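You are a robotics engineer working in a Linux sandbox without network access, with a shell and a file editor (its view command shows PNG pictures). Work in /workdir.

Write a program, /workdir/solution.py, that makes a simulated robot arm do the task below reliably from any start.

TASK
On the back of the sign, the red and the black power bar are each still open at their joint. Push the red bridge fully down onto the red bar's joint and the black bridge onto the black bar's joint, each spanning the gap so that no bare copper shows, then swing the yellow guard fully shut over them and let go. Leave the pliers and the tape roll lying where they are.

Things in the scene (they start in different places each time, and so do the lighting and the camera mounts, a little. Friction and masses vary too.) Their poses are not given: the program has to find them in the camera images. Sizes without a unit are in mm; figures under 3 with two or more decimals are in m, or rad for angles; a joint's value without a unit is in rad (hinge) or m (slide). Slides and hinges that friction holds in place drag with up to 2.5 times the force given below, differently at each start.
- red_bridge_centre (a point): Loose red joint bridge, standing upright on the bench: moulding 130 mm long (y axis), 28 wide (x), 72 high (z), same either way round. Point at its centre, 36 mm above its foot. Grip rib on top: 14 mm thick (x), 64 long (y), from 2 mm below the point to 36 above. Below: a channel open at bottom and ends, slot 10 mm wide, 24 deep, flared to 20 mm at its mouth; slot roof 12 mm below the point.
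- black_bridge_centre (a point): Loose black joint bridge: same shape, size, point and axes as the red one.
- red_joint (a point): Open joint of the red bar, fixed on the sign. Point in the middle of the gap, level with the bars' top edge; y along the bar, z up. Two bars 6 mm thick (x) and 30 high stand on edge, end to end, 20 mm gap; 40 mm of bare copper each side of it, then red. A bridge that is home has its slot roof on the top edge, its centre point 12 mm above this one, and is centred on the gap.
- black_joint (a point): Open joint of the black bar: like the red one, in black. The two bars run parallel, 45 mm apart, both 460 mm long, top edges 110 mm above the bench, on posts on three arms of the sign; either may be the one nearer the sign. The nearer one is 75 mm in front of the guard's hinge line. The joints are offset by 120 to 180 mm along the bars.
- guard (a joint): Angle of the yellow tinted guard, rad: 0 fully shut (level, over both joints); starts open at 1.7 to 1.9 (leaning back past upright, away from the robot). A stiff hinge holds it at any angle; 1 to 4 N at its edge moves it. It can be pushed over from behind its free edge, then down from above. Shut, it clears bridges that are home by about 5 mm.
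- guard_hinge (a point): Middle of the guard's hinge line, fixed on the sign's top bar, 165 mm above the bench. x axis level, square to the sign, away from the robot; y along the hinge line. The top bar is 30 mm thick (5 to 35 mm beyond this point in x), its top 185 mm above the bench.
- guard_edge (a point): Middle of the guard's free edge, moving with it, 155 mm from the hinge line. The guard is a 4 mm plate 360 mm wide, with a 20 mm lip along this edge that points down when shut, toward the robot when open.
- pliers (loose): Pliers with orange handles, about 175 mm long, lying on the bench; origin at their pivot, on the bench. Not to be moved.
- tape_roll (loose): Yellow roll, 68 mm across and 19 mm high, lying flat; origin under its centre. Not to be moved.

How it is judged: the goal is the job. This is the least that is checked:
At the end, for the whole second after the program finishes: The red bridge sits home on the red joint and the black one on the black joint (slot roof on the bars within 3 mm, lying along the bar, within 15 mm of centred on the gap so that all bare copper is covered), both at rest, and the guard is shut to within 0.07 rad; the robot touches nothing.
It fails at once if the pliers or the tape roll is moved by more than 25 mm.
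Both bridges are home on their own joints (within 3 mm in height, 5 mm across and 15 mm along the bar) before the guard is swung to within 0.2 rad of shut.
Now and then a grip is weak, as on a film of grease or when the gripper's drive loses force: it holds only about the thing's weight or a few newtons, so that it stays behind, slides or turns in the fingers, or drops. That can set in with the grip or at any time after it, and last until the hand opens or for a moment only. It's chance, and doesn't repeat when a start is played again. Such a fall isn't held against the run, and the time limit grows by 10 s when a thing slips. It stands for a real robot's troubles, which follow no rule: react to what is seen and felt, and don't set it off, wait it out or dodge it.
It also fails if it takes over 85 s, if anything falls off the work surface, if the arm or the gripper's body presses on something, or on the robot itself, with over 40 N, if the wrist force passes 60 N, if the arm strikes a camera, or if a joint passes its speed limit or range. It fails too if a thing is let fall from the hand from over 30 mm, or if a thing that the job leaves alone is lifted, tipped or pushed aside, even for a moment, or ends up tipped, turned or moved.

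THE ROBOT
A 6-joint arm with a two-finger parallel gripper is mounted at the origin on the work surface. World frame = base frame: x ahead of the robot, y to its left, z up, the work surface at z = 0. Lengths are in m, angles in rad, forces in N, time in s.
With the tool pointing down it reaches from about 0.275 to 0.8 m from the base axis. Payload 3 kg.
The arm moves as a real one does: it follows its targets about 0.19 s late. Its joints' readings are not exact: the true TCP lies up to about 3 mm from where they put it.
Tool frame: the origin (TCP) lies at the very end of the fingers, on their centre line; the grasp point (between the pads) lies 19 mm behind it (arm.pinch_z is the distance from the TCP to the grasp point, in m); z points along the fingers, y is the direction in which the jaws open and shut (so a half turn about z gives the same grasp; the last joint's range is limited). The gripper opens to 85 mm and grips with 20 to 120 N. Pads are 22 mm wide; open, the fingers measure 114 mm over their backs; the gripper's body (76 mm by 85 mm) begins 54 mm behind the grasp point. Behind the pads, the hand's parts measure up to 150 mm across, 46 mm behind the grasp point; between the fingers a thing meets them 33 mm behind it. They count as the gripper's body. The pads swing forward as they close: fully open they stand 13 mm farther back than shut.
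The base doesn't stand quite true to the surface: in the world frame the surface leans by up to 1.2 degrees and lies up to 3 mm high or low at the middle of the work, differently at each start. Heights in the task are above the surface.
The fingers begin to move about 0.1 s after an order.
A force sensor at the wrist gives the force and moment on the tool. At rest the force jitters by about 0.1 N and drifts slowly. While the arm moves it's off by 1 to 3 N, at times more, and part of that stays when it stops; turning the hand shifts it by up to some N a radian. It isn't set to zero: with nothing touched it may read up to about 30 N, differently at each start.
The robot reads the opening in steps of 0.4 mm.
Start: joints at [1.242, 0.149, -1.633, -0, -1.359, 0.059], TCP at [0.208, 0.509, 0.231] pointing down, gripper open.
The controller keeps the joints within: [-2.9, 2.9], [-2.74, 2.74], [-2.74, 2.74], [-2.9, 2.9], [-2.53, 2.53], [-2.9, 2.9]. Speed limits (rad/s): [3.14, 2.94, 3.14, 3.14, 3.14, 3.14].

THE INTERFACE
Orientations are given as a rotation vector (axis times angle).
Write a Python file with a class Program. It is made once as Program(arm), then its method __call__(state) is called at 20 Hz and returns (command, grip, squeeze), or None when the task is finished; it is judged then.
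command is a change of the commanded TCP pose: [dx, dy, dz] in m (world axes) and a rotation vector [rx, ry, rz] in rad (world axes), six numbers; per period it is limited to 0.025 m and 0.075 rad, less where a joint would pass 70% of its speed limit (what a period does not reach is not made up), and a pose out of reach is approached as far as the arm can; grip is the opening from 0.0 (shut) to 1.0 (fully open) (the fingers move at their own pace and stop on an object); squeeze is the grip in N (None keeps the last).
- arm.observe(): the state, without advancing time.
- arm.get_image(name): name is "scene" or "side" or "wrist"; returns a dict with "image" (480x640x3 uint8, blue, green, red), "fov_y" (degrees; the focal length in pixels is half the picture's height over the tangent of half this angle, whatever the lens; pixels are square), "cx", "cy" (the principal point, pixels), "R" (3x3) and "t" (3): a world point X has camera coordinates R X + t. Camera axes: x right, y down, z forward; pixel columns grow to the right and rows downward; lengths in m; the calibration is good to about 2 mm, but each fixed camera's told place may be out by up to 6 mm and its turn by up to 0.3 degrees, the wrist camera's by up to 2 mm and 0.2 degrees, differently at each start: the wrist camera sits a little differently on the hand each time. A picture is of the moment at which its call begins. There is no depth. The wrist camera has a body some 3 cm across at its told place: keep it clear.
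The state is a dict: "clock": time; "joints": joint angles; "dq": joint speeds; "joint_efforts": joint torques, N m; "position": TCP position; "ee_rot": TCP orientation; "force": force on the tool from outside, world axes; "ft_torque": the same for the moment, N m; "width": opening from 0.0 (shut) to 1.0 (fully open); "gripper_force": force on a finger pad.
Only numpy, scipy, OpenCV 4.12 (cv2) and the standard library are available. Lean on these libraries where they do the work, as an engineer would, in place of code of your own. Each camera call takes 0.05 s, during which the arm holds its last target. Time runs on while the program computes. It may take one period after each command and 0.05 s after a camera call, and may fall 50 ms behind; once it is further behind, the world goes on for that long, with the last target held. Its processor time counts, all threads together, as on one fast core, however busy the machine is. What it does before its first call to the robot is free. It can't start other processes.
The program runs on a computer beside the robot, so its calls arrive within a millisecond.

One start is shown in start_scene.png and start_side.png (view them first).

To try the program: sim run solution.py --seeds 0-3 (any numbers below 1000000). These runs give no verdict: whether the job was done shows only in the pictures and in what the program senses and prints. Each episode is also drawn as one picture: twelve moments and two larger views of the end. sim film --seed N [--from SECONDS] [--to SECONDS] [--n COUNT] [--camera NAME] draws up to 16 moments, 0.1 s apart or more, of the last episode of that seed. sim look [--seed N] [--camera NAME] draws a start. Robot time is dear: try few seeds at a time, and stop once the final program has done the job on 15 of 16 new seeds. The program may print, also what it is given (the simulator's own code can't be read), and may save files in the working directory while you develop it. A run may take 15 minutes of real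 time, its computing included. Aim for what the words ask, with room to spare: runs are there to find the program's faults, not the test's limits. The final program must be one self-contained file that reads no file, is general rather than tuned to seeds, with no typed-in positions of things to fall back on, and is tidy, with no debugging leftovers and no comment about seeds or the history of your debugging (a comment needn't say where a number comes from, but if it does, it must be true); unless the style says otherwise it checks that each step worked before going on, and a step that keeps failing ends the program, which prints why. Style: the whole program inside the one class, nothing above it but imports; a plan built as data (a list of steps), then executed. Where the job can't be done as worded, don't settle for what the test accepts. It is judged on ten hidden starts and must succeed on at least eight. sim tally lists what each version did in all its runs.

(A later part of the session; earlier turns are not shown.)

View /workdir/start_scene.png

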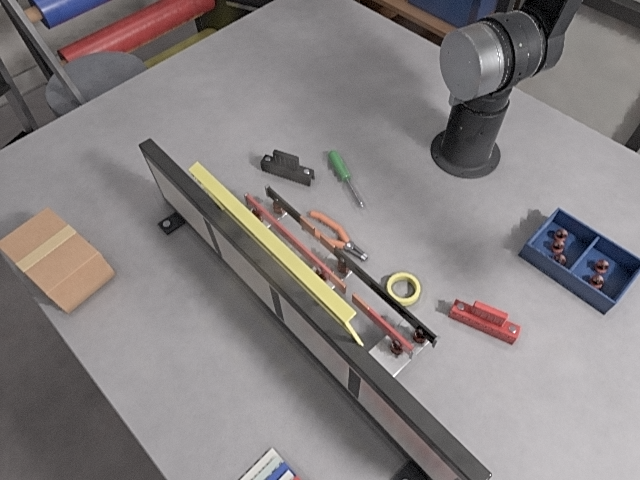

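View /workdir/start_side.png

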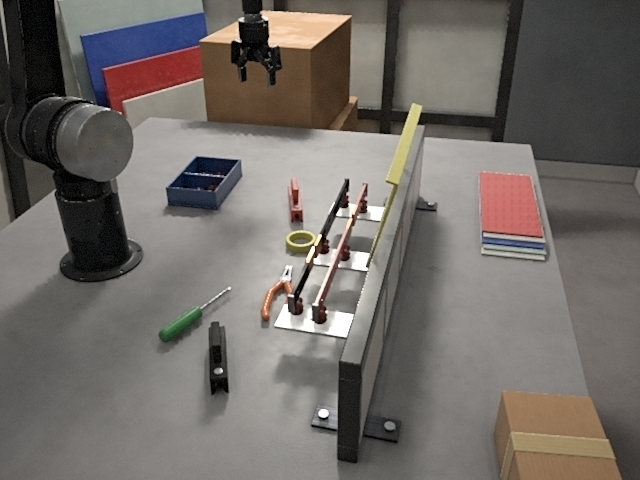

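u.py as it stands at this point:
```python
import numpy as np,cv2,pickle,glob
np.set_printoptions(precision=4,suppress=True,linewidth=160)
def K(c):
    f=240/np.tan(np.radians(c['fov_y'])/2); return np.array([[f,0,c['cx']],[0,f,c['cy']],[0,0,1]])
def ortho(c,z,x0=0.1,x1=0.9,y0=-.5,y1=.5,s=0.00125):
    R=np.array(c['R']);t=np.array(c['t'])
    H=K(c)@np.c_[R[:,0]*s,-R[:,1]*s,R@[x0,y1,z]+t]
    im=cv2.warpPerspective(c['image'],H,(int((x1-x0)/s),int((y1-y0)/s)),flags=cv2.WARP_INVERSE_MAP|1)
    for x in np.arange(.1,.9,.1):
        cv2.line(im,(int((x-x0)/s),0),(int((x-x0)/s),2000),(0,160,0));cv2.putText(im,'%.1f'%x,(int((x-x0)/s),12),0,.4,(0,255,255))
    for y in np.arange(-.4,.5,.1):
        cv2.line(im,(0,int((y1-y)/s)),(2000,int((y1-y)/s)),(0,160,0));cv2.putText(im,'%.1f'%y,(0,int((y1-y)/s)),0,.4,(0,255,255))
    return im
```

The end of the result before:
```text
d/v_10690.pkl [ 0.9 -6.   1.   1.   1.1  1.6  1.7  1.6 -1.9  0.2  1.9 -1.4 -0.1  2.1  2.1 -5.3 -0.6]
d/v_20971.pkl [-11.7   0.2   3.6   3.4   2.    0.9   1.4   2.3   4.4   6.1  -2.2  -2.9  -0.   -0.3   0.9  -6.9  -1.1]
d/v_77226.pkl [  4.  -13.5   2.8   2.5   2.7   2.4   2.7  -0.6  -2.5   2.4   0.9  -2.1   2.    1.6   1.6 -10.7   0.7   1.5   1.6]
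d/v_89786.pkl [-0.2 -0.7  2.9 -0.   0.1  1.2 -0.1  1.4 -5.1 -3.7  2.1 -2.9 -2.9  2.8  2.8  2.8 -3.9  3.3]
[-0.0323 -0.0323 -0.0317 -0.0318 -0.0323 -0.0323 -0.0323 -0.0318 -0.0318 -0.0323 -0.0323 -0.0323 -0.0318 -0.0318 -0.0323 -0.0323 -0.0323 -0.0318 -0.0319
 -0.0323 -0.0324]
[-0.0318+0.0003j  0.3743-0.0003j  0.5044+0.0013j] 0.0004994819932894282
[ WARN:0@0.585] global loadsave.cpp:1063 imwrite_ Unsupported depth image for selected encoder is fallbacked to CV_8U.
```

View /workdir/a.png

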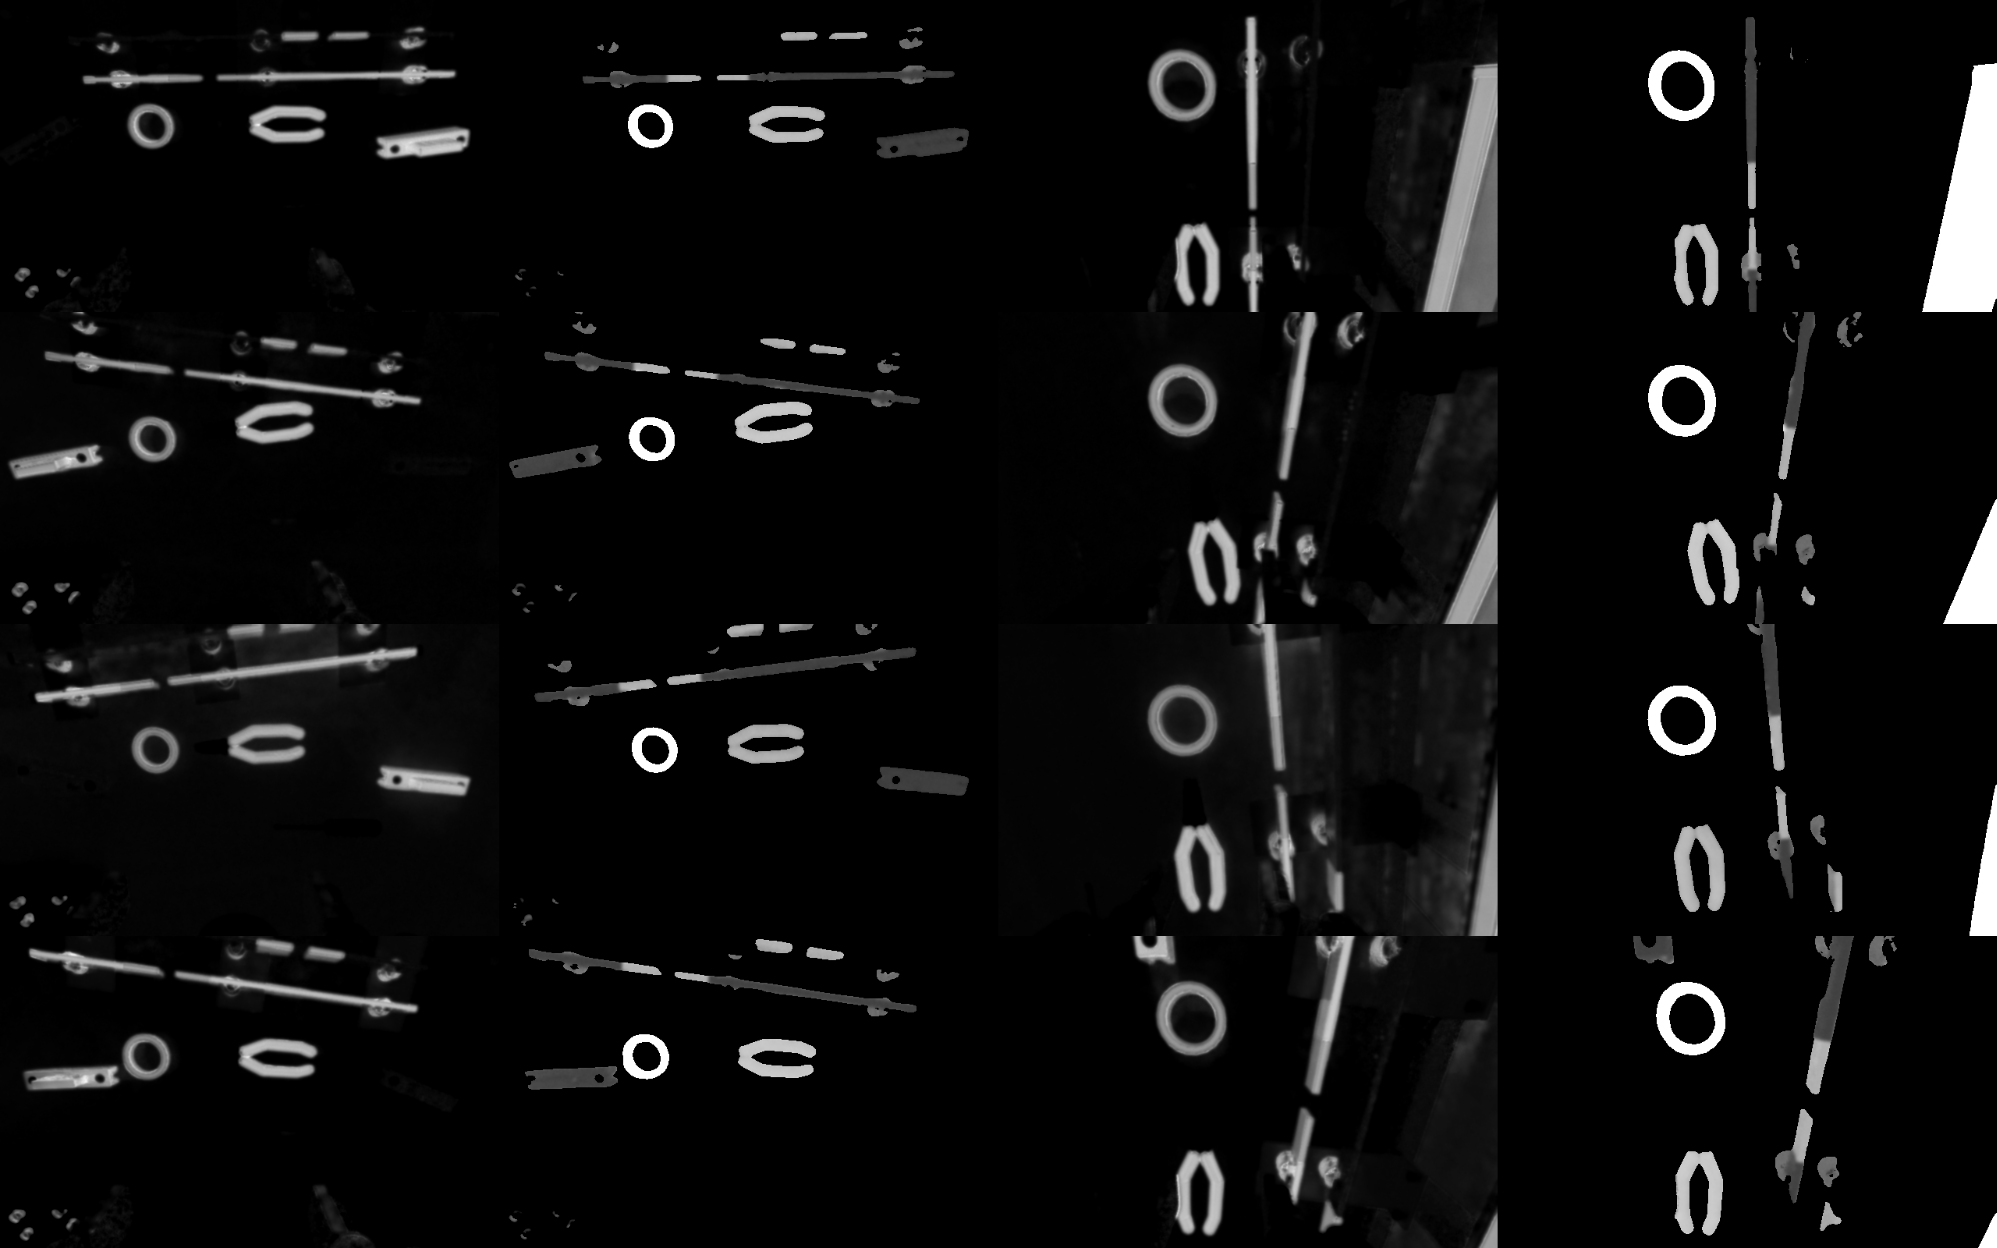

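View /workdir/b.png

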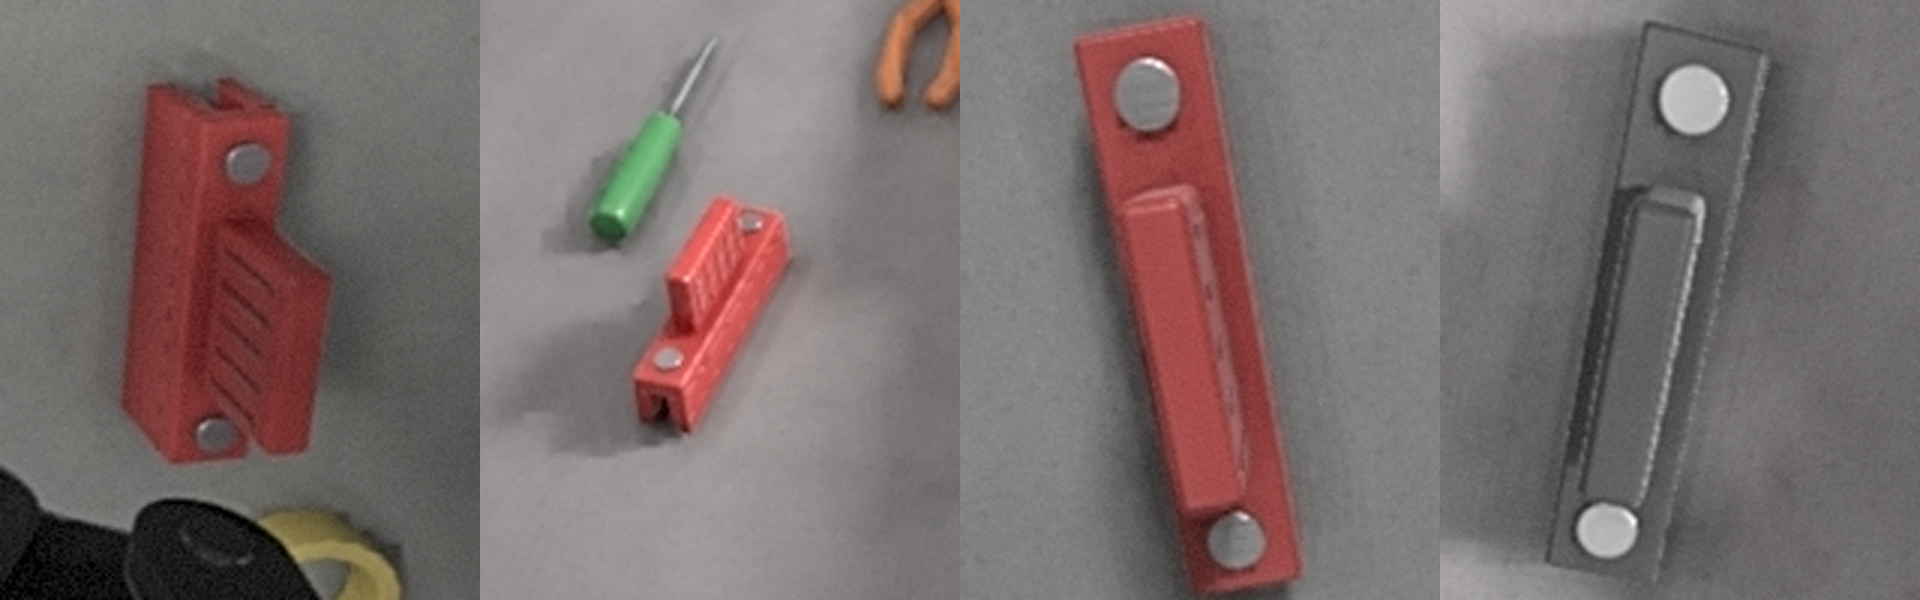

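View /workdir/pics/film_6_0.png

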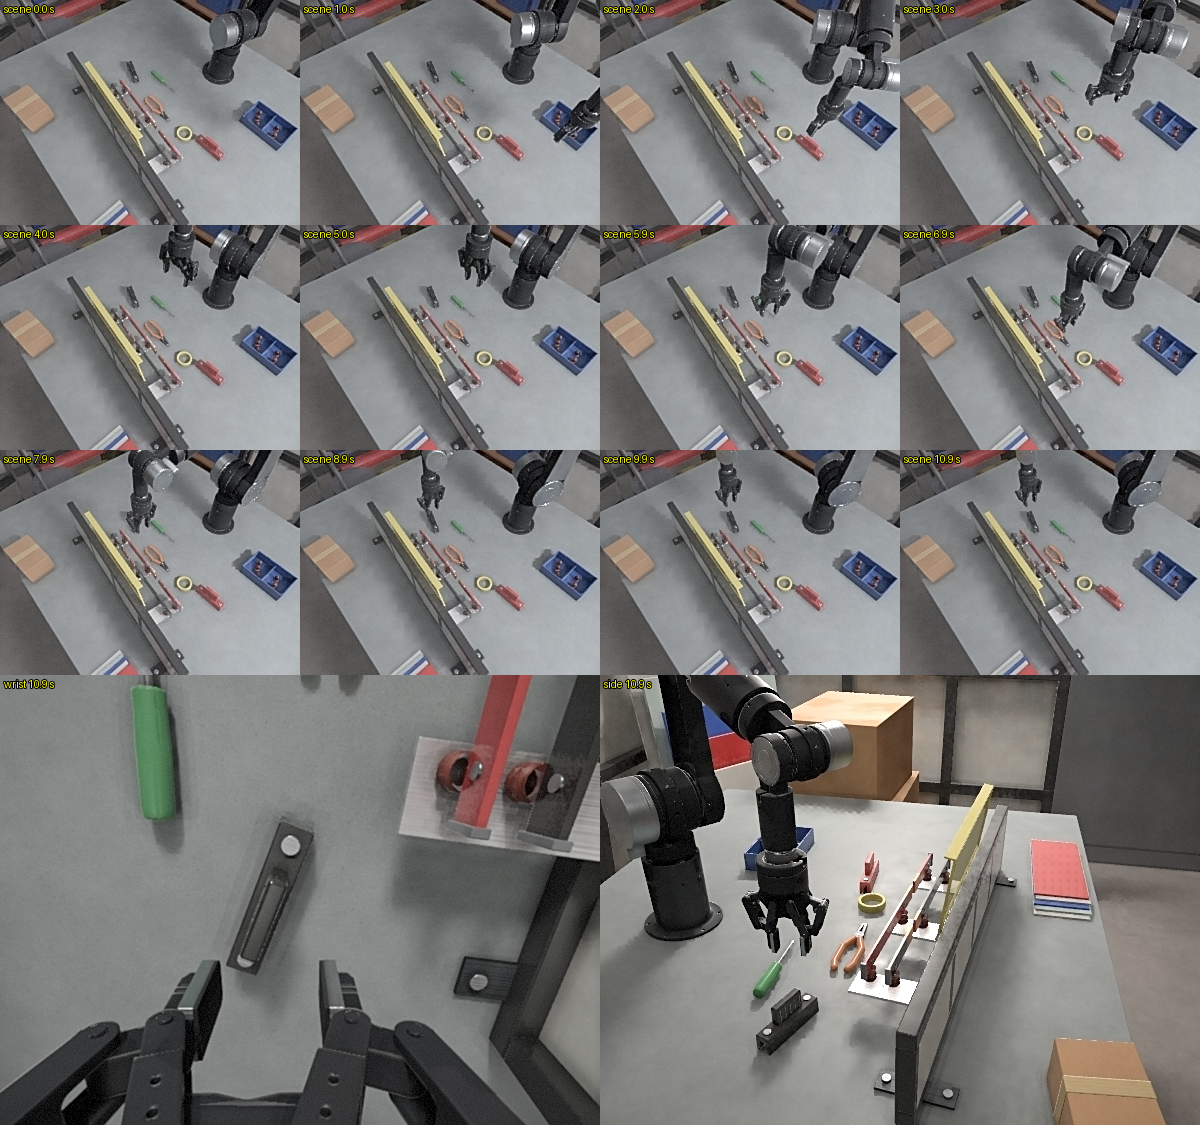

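```bash
cd /workdir; cat > solution.py <<'E'
import itertools

import cv2
import numpy as np
from scipy import ndimage
from scipy.optimize import least_squares
from scipy.spatial.transform import Rotation


class Program:
    """Fits the red and the black bridge on their joints, then shuts the guard.

    Poses of things are 4x4 matrices. A hand pose is (x, y, z, yaw, tilt): yaw is the heading of
    the tool's x axis (the camera's side), tilt a turn about the jaws' axis away from straight down.
    Steps are generators that yield one arm command a period.
    """

    class StepFailed(Exception):
        """A step's check showed that it did not work."""

    PERIOD = 0.05

    # Shapes are boxes (low corner, high corner) in the thing's own frame.
    BRIDGE = np.array([[[-14, -65, -36], [14, 65, -2]], [[-7, -32, -2], [7, 32, 36]]]) / 1000
    COPPER = np.array([[[-3, -50, -30], [3, -10, 0]], [[-3, 10, -30], [3, 50, 0]]]) / 1000
    SCREW_HEADS = ((0, -0.049, 0.0), (0, 0.049, 0.0))
    SCREW_RADIUS = 0.007
    BAR_TOP = 0.110
    BAR_SPACING = 0.045
    BAR_LENGTH = 0.460
    HINGE_SETBACK = 0.075
    HINGE_HEIGHT = 0.165
    FINGER_ROW = 292  # the wrist picture shows the hand below this row

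    def __init__(self, arm):
        cv2.setNumThreads(1)
        self.arm = arm
        self.bridge_model = self.edge_model(self.BRIDGE, self.SCREW_HEADS)
        self.copper_model = self.edge_model(self.COPPER)

    # ---------------------------------------------------------------- geometry

    @staticmethod
    def frame(position=(0, 0, 0), rotvec=(0, 0, 0)):
        pose = np.eye(4)
        pose[:3, :3] = Rotation.from_rotvec(rotvec).as_matrix()
        pose[:3, 3] = position
        return pose

    @staticmethod
    def apply(pose, points):
        return np.asarray(points) @ pose[:3, :3].T + pose[:3, 3]

    @staticmethod
    def heading(vector):
        return np.arctan2(vector[1], vector[0])

    # ---------------------------------------------------------------- pictures

    def picture(self, camera="wrist"):
        shot = self.arm.get_image(camera)
        rows = shot["image"].shape[0]
        focal = rows / 2 / np.tan(np.radians(shot["fov_y"]) / 2)
        lens = np.array([[focal, 0, shot["cx"]], [0, focal, shot["cy"]], [0, 0, 1]])
        turn, shift = np.asarray(shot["R"]), np.asarray(shot["t"])
        return {"image": cv2.GaussianBlur(shot["image"].astype(np.float32), (0, 0), 0.7),
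                "matrix": lens @ np.c_[turn, shift], "eye": -turn.T @ shift,
                "rows": self.FINGER_ROW if camera == "wrist" else rows}

    def project(self, view, points):
        rays = self.apply(view["matrix"], points)
        return rays[..., :2] / rays[..., 2:]

    @staticmethod
    def sample(image, pixels, border=cv2.BORDER_CONSTANT):
        return cv2.remap(image, pixels.astype(np.float32), None, cv2.INTER_LINEAR, borderMode=border)

    @staticmethod
    def colour_map(view, colour):
        """How well each pixel fits the colour, from 0 to 1."""
        image = view["image"][:view["rows"]]
        if colour == "black":
            light = image.max(axis=2)
            around = cv2.morphologyEx(cv2.medianBlur(light, 5), cv2.MORPH_CLOSE, np.ones((61, 61)))
            return np.clip(2.5 * (1 - light / (around + 1)) - 0.25, 0, 1)
        blue, green, red = cv2.split(image)
        warm = np.clip(((red - blue) / (red + 20) - 0.1) / 0.25, 0, 1)
        hue = (green - blue) / np.maximum(red - blue, 10)
        low, high = {"red": (-0.4, 0.16), "copper": (0.16, 0.6), "yellow": (0.66, 1.4)}[colour]
        return warm * np.clip(0.5 + np.minimum(hue - low, high - hue) / 0.16, 0, 1)

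    # ---------------------------------------------------------------- fitting shapes to pictures

    def edge_model(self, boxes, discs=()):
        """Points along a shape's edges, with the edge's direction at each."""
        points, tangents = [], []
        for box, axis in itertools.product(boxes, range(3)):
            count = max(2, int((box[1, axis] - box[0, axis]) / 0.004))
            spans = list(box.T)
            spans[axis] = np.linspace(*box[:, axis], count + 2)[1:-1]
            points += itertools.product(*spans)
            tangents += [np.eye(3)[axis]] * 4 * count
        for centre, angle in itertools.product(discs, np.linspace(0, 2 * np.pi, 32, endpoint=False)):
            points.append(centre + self.SCREW_RADIUS * np.array([np.cos(angle), np.sin(angle), 0]))
            tangents.append([-np.sin(angle), np.cos(angle), 0])
        return {"boxes": boxes, "points": np.array(points), "tangents": np.array(tangents)}

    def visible_edges(self, view, model, pose):
        """The model's edge points that show in the picture, their pixels and their normals there."""
        points = model["points"]
        rays = self.apply(np.linalg.inv(pose), view["eye"]) - points + 1e-12
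        cores = model["boxes"] + np.array([[2e-4], [-2e-4]])
        crossings = (cores[:, :, None] - points) / rays
        enter, leave = crossings.min(axis=1).max(axis=2), crossings.max(axis=1).min(axis=2)
        hidden = ((enter < leave) & (leave > 0)).any(axis=0)
        pixels = self.project(view, self.apply(pose, points))
        along = self.project(view, self.apply(pose, points + 1e-3 * model["tangents"])) - pixels
        length = np.linalg.norm(along, axis=1)
        inside = ((pixels > 2) & (pixels < (view["image"].shape[1] - 3, view["rows"] - 3))).all(axis=1)
        shown = inside & ~hidden & (length > 0.35 * length.max())
        return points[shown], pixels[shown], along[shown, ::-1] * (1, -1) / length[shown, None]

    def fit(self, view, image, model, guess, freedom, contrast, reaches=(8, 5, 3, 2)):
        """Pulls a model onto the image's edges. Returns its pose and the share of edges found.

        freedom is the doubt in the guess: three shifts and three turns in the model's own axes.
        contrast is the least slope, per pixel, that counts as an edge.
        """
        def moved(change):
            return guess @ self.frame(*np.split(change * freedom, 2))

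        def residuals(change):
            miss = ((self.project(view, self.apply(moved(change), points)) - found) * normals).sum(axis=1)
            return np.r_[miss * weights, change]

        change = np.zeros(6)
        for reach in reaches:
            points, pixels, normals = self.visible_edges(view, model, moved(change))
            if len(points) < 12:
                return guess, 0.0
            offsets = np.arange(-reach - 1, reach + 1.01, 0.25)
            lines = pixels[:, None] + offsets[:, None] * normals[:, None]
            profiles = np.atleast_3d(self.sample(image, lines, cv2.BORDER_REPLICATE))
            slopes = 4 * np.linalg.norm(ndimage.gaussian_filter1d(profiles, 2, axis=1, order=1, mode="nearest"), axis=2)
            peaks = slopes * (slopes == ndimage.maximum_filter1d(slopes, 5, axis=1))
            best = (np.sqrt(peaks) * np.exp(-0.5 * (offsets / reach) ** 2)).argmax(axis=1)
            strength = peaks[np.arange(len(best)), best]
            found = pixels + offsets[best, None] * normals
            weights = np.minimum(strength / (2 * contrast), 1)
            change = least_squares(residuals, change, loss="cauchy", f_scale=reach / 3, max_nfev=8).x
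        return moved(change), np.mean((strength > contrast) & (np.abs(offsets[best]) <= 1.5))

    # ---------------------------------------------------------------- finding things

    def find_bars(self, view):
        """Rough poses of both joints and the middle of the red bar, from a picture of the whole sign."""
        red, copper = self.colour_map(view, "red"), self.colour_map(view, "copper")
        lines = cv2.HoughLines((red > 0.5).astype(np.uint8), 2, np.pi / 720, 200)
        if lines is None:
            raise self.StepFailed("the red bar is not in sight")
        distance, angle = lines[0, 0]
        pixels = np.argwhere(red > 0.5)[:, ::-1]
        pixels = pixels[np.abs(pixels @ (np.cos(angle), np.sin(angle)) - distance) < 7]
        height = self.BAR_TOP - 0.01
        plane = (view["matrix"] @ self.frame((0, 0, height)))[:, [0, 1, 3]]
        places = cv2.perspectiveTransform(pixels[None].astype(np.float32), np.linalg.inv(plane))
        dx, dy, x, y = cv2.fitLine(places, cv2.DIST_L1, 0, 1e-4, 1e-4).ravel()
        outward = np.array([dy, -dx]) * np.sign(dy * x - dx * y)
        bar = self.frame((x, y, height), (0, 0, self.heading(outward)))

        along = np.arange(-0.4, 0.4, 0.001)

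        def profile(image, offset):
            strip = np.stack(np.broadcast_arrays(offset + np.linspace(-0.004, 0.004, 5)[:, None], along, 0), axis=2)
            return self.sample(image, self.project(view, self.apply(bar, strip))).max(axis=0)

        def joint_score(offset):
            pattern = np.repeat([-1.0, 1, -1, 1, -1], [25, 42, 16, 42, 25])
            return np.correlate(profile(copper, offset), pattern, "same") / 84

        covered = ndimage.uniform_filter1d(profile(red + copper, 0), round(self.BAR_LENGTH * 1000))
        middle = along[covered > covered.max() - 0.01].mean()
        on_bar = np.abs(along - middle) < self.BAR_LENGTH / 2 - 0.05
        red_score = joint_score(0) * on_bar
        red_at = along[red_score.argmax()]
        sides = (-self.BAR_SPACING, self.BAR_SPACING)
        staggered = on_bar & (np.abs(np.abs(along - red_at) - 0.15) < 0.045)
        black_score = np.array([joint_score(side) * staggered for side in sides])
        side, index = np.unravel_index(black_score.argmax(), black_score.shape)
        if min(red_score.max(), black_score.max()) < 0.25:
            raise self.StepFailed("the bare copper of both joints is not in sight")
        rise = self.BAR_TOP - height
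        joints = {"red": bar @ self.frame((0, red_at, rise)),
                  "black": bar @ self.frame((sides[side], along[index], rise))}
        return joints, self.apply(bar, (0, middle, rise))

    @staticmethod
    def edge_directions(view, margin):
        """For each of 12 directions, how clearly each pixel lies on an edge that faces that way."""
        image = view["image"][:view["rows"]]
        dx, dy = (cv2.Sobel(image, cv2.CV_32F, *order, scale=1 / 8) for order in ((1, 0), (0, 1)))
        xx, yy, xy = (dx * dx).sum(axis=2), (dy * dy).sum(axis=2), (dx * dy).sum(axis=2)
        size = np.sqrt(xx + yy)
        clear = np.clip((size - 2) / (size + 4), 0, 1) / (xx + yy + 1e-6)
        maps = [clear * ((xx - yy) * np.cos(2 * a) + 2 * xy * np.sin(2 * a))
                for a in np.arange(12, dtype=np.float32) * np.pi / 12]
        return np.array([np.pad(cv2.GaussianBlur(m, (0, 0), 0.8), margin) for m in maps])

    def match_bridge(self, view, guesses, reach):
        """Slides each guessed bridge pose over the picture by up to reach pixels; the best come first."""
        size = 2 * reach + 1
        windows = np.lib.stride_tricks.sliding_window_view(self.edge_directions(view, reach), (size, size), (1, 2))
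        matches = []
        for guess in guesses:
            _, pixels, normals = self.visible_edges(view, self.bridge_model, guess)
            if len(pixels) < 100:
                continue
            columns, rows = np.rint(pixels[::2]).astype(int).T
            facing = np.rint(self.heading(normals[::2].T) * 12 / np.pi).astype(int) % 12
            _, score, _, place = cv2.minMaxLoc(windows[facing, rows, columns].mean(axis=0))
            plane = (view["matrix"] @ self.frame((0, 0, guess[2, 3])))[:, [0, 1, 3]]
            spot = np.linalg.solve(plane, np.r_[self.project(view, guess[:3, 3]) + place - reach, 1])
            pose = guess.copy()
            pose[:2, 3] = spot[:2] / spot[2]
            matches.append((score, pose))
        return sorted(matches, key=lambda match: -match[0])
E
cat > t2.py <<'E'
from u import *
import time
from solution import *
class A:
    def get_image(s,n): return s.c
a=A();P=Program(a)
def V(c): a.c=c; return P.picture()
def draw(v,m,pose,z=3,h=110):
    _,px,_=P.visible_edges(v,m,pose); c=P.project(v,pose[:3,3])
    M=np.array([[z,0,z*(h*.7-c[0])],[0,z,z*(h-c[1])]]); im=cv2.warpAffine(v['image'],M,(int(1.4*h*z),2*h*z),flags=cv2.INTER_CUBIC).clip(0,255).astype(np.uint8)
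    for p in px: cv2.circle(im,tuple(np.rint(M@np.r_[p,1]).astype(int)),1,(0,255,0),-1)
    return im
def pp(p): return np.r_[p[:3,3]*1e3,np.degrees(Rotation.from_matrix(p[:3,:3]).as_euler('xyz'))].round(1)
if __name__=='__main__':
  rows=[]
  for f in sorted(glob.glob('d/v_*')):
    D=pickle.load(open(f,'rb')); print(f); r=[]
    J,m=P.find_bars(V(D['E'])); print({k:pp(j) for k,j in J.items()},m)
    for k,c in(('B','red'),('C','black')):
        v=V(D[k]);t=time.time()
        p,s=P.fit(v,P.colour_map(v,'copper'),P.copper_model,J[c],np.array([.01,.01,.01,0,0,.005]),.08,(14,8,4,2)); print(c,pp(p),s,time.time()-t); r.append(draw(v,P.copper_model,p))
    for k,y in(('A',.28),('D',-.29)):
        v=V(D[k]);t=time.time()
        ms=P.match_bridge(v,[P.frame((.37,y,.036),(0,0,a)) for a in np.radians(np.arange(-90,90,4))],50);t1=time.time()
        p,s=P.fit(v,v['image'],P.bridge_model,ms[0][1],np.array([.01,.01,.01,0,0,.1]),4); print(k,np.array([m[0] for m in ms[:6]]),pp(p),s,t1-t,time.time()-t1); r.append(draw(v,P.bridge_model,p))
        v=V(D['E']);p2,s=P.fit(v,v['image'],P.bridge_model,p,np.array([.01,.01,0,0,0,.1]),4);print('    E',pp(p2)-pp(p),s)
    rows.append(np.hstack(r))
  cv2.imwrite('a.png',np.vstack(rows[:3]))
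E
python3 t2.py
```

View /workdir/a.png

```text
d/v_10690.pkl
{'red': array([470.4,  34.5, 110. ,   0. ,   0. ,   0.8]), 'black': array([ 517.4, -105.9,  110. ,    0. ,    0. ,    0.8])} [ 0.4715 -0.0405  0.11  ]
red [470.7  32.5 108.5   0.    0.    0.8] 0.9056603773584906 0.03476715087890625
black [ 522.7 -115.    92.2    0.     0.    -0.3] 0.6176470588235294 0.03678131103515625
A [0.3348 0.2946 0.2794 0.2642 0.2304 0.2241] [377.9 315.3  39.8   0.    0.   26.8] 0.7894736842105263 0.10143184661865234 0.02803969383239746
    E [ 1.6 -2.3  0.   0.   0.  -0.2] 0.8992248062015504
D [0.4483 0.4369 0.3442 0.3411 0.3129 0.299 ] [ 373.8 -301.3   16.9    0.     0.     7.8] 0.9252873563218391 0.07803583145141602 0.019569873809814453
    E [-2.9 -4.1  0.   0.   0.   0.7] 0.8818897637795275
d/v_20971.pkl
{'red': array([491.8,  72.6, 110. ,   0. ,   0. ,  -6.6]), 'black': array([519.5, -80.6, 110. ,   0. ,   0. ,  -6.6])} [ 0.4832 -0.0025  0.11  ]
red [495.5  66.4  95.6   0.    0.   -6.6] 0.6197183098591549 0.026231765747070312
black [524.3 -84.1 102.2   0.    0.   -7.3] 0.7532467532467533 0.026349782943725586
A [0.4473 0.327  0.3201 0.267  0.2475 0.2422] [364.3 291.4  35.8   0.    0.   10.1] 0.7807017543859649 0.1134192943572998 0.030959367752075195
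    E [-1.8  1.7  0.   0.   0.   0.7] 0.8867924528301887
D [0.4221 0.3936 0.3484 0.2999 0.2989 0.2751] [ 361.9 -308.9   25.2    0.     0.    -0. ] 0.922077922077922 0.08986806869506836 0.024469375610351562
    E [-4.9 -0.5  0.   0.   0.   0.3] 0.8888888888888888
d/v_77226.pkl
{'red': array([493.4,  92.9, 110. ,   0. ,   0. ,   6.3]), 'black': array([553.3, -40.3, 110. ,   0. ,   0. ,   6.3])} [0.5017 0.0179 0.11  ]
red [493.5  85.6 105.8   0.    0.    5.6] 0.6712328767123288 0.030327558517456055
black [552.2 -44.9 112.7   0.    0.    6.4] 0.7162162162162162 0.029276609420776367
A [0.3779 0.3658 0.2751 0.2508 0.2428 0.2311] [359.1 281.4  41.1   0.    0.  -12.7] 0.85 0.09420442581176758 0.03772544860839844
    E [-0.4 -0.6  0.   0.   0.   0.9] 0.8188976377952756
D [0.4853 0.4316 0.3832 0.3203 0.3046 0.2527] [ 352.1 -303.    30.1    0.     0.    -6.6] 0.9192546583850931 0.08339953422546387 0.052083730697631836
    E [-2.9  0.4  0.   0.   0.   0.6] 0.8645418326693227
d/v_89786.pkl
{'red': array([517.1,  82.4, 110. ,   0. ,   0. ,  -7.7]), 'black': array([541.2, -75.3, 110. ,   0. ,   0. ,  -7.7])} [0.5072 0.009  0.11  ]
red [518.5  77.3 110.3   0.    0.   -7.7] 0.9066666666666666 0.021483421325683594
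black [542.5 -76.5 114.8   0.    0.   -7.6] 0.7261904761904762 0.023360252380371094
A [0.4793 0.3313 0.3057 0.2443 0.2305 0.2225] [378.2 260.   37.    0.    0.    2. ] 0.9193548387096774 0.09076261520385742 0.029291868209838867
    E [-2.5  3.5  0.   0.   0.   0.3] 0.8619402985074627
D [0.5412 0.4529 0.3753 0.359  0.3183 0.3151] [ 359.4 -291.6   33.9    0.     0.   -21.4] 0.9084967320261438 0.08254528045654297 0.023143529891967773
    E [-4.1  2.3  0.   0.   0.  -0.3] 0.919047619047619
```

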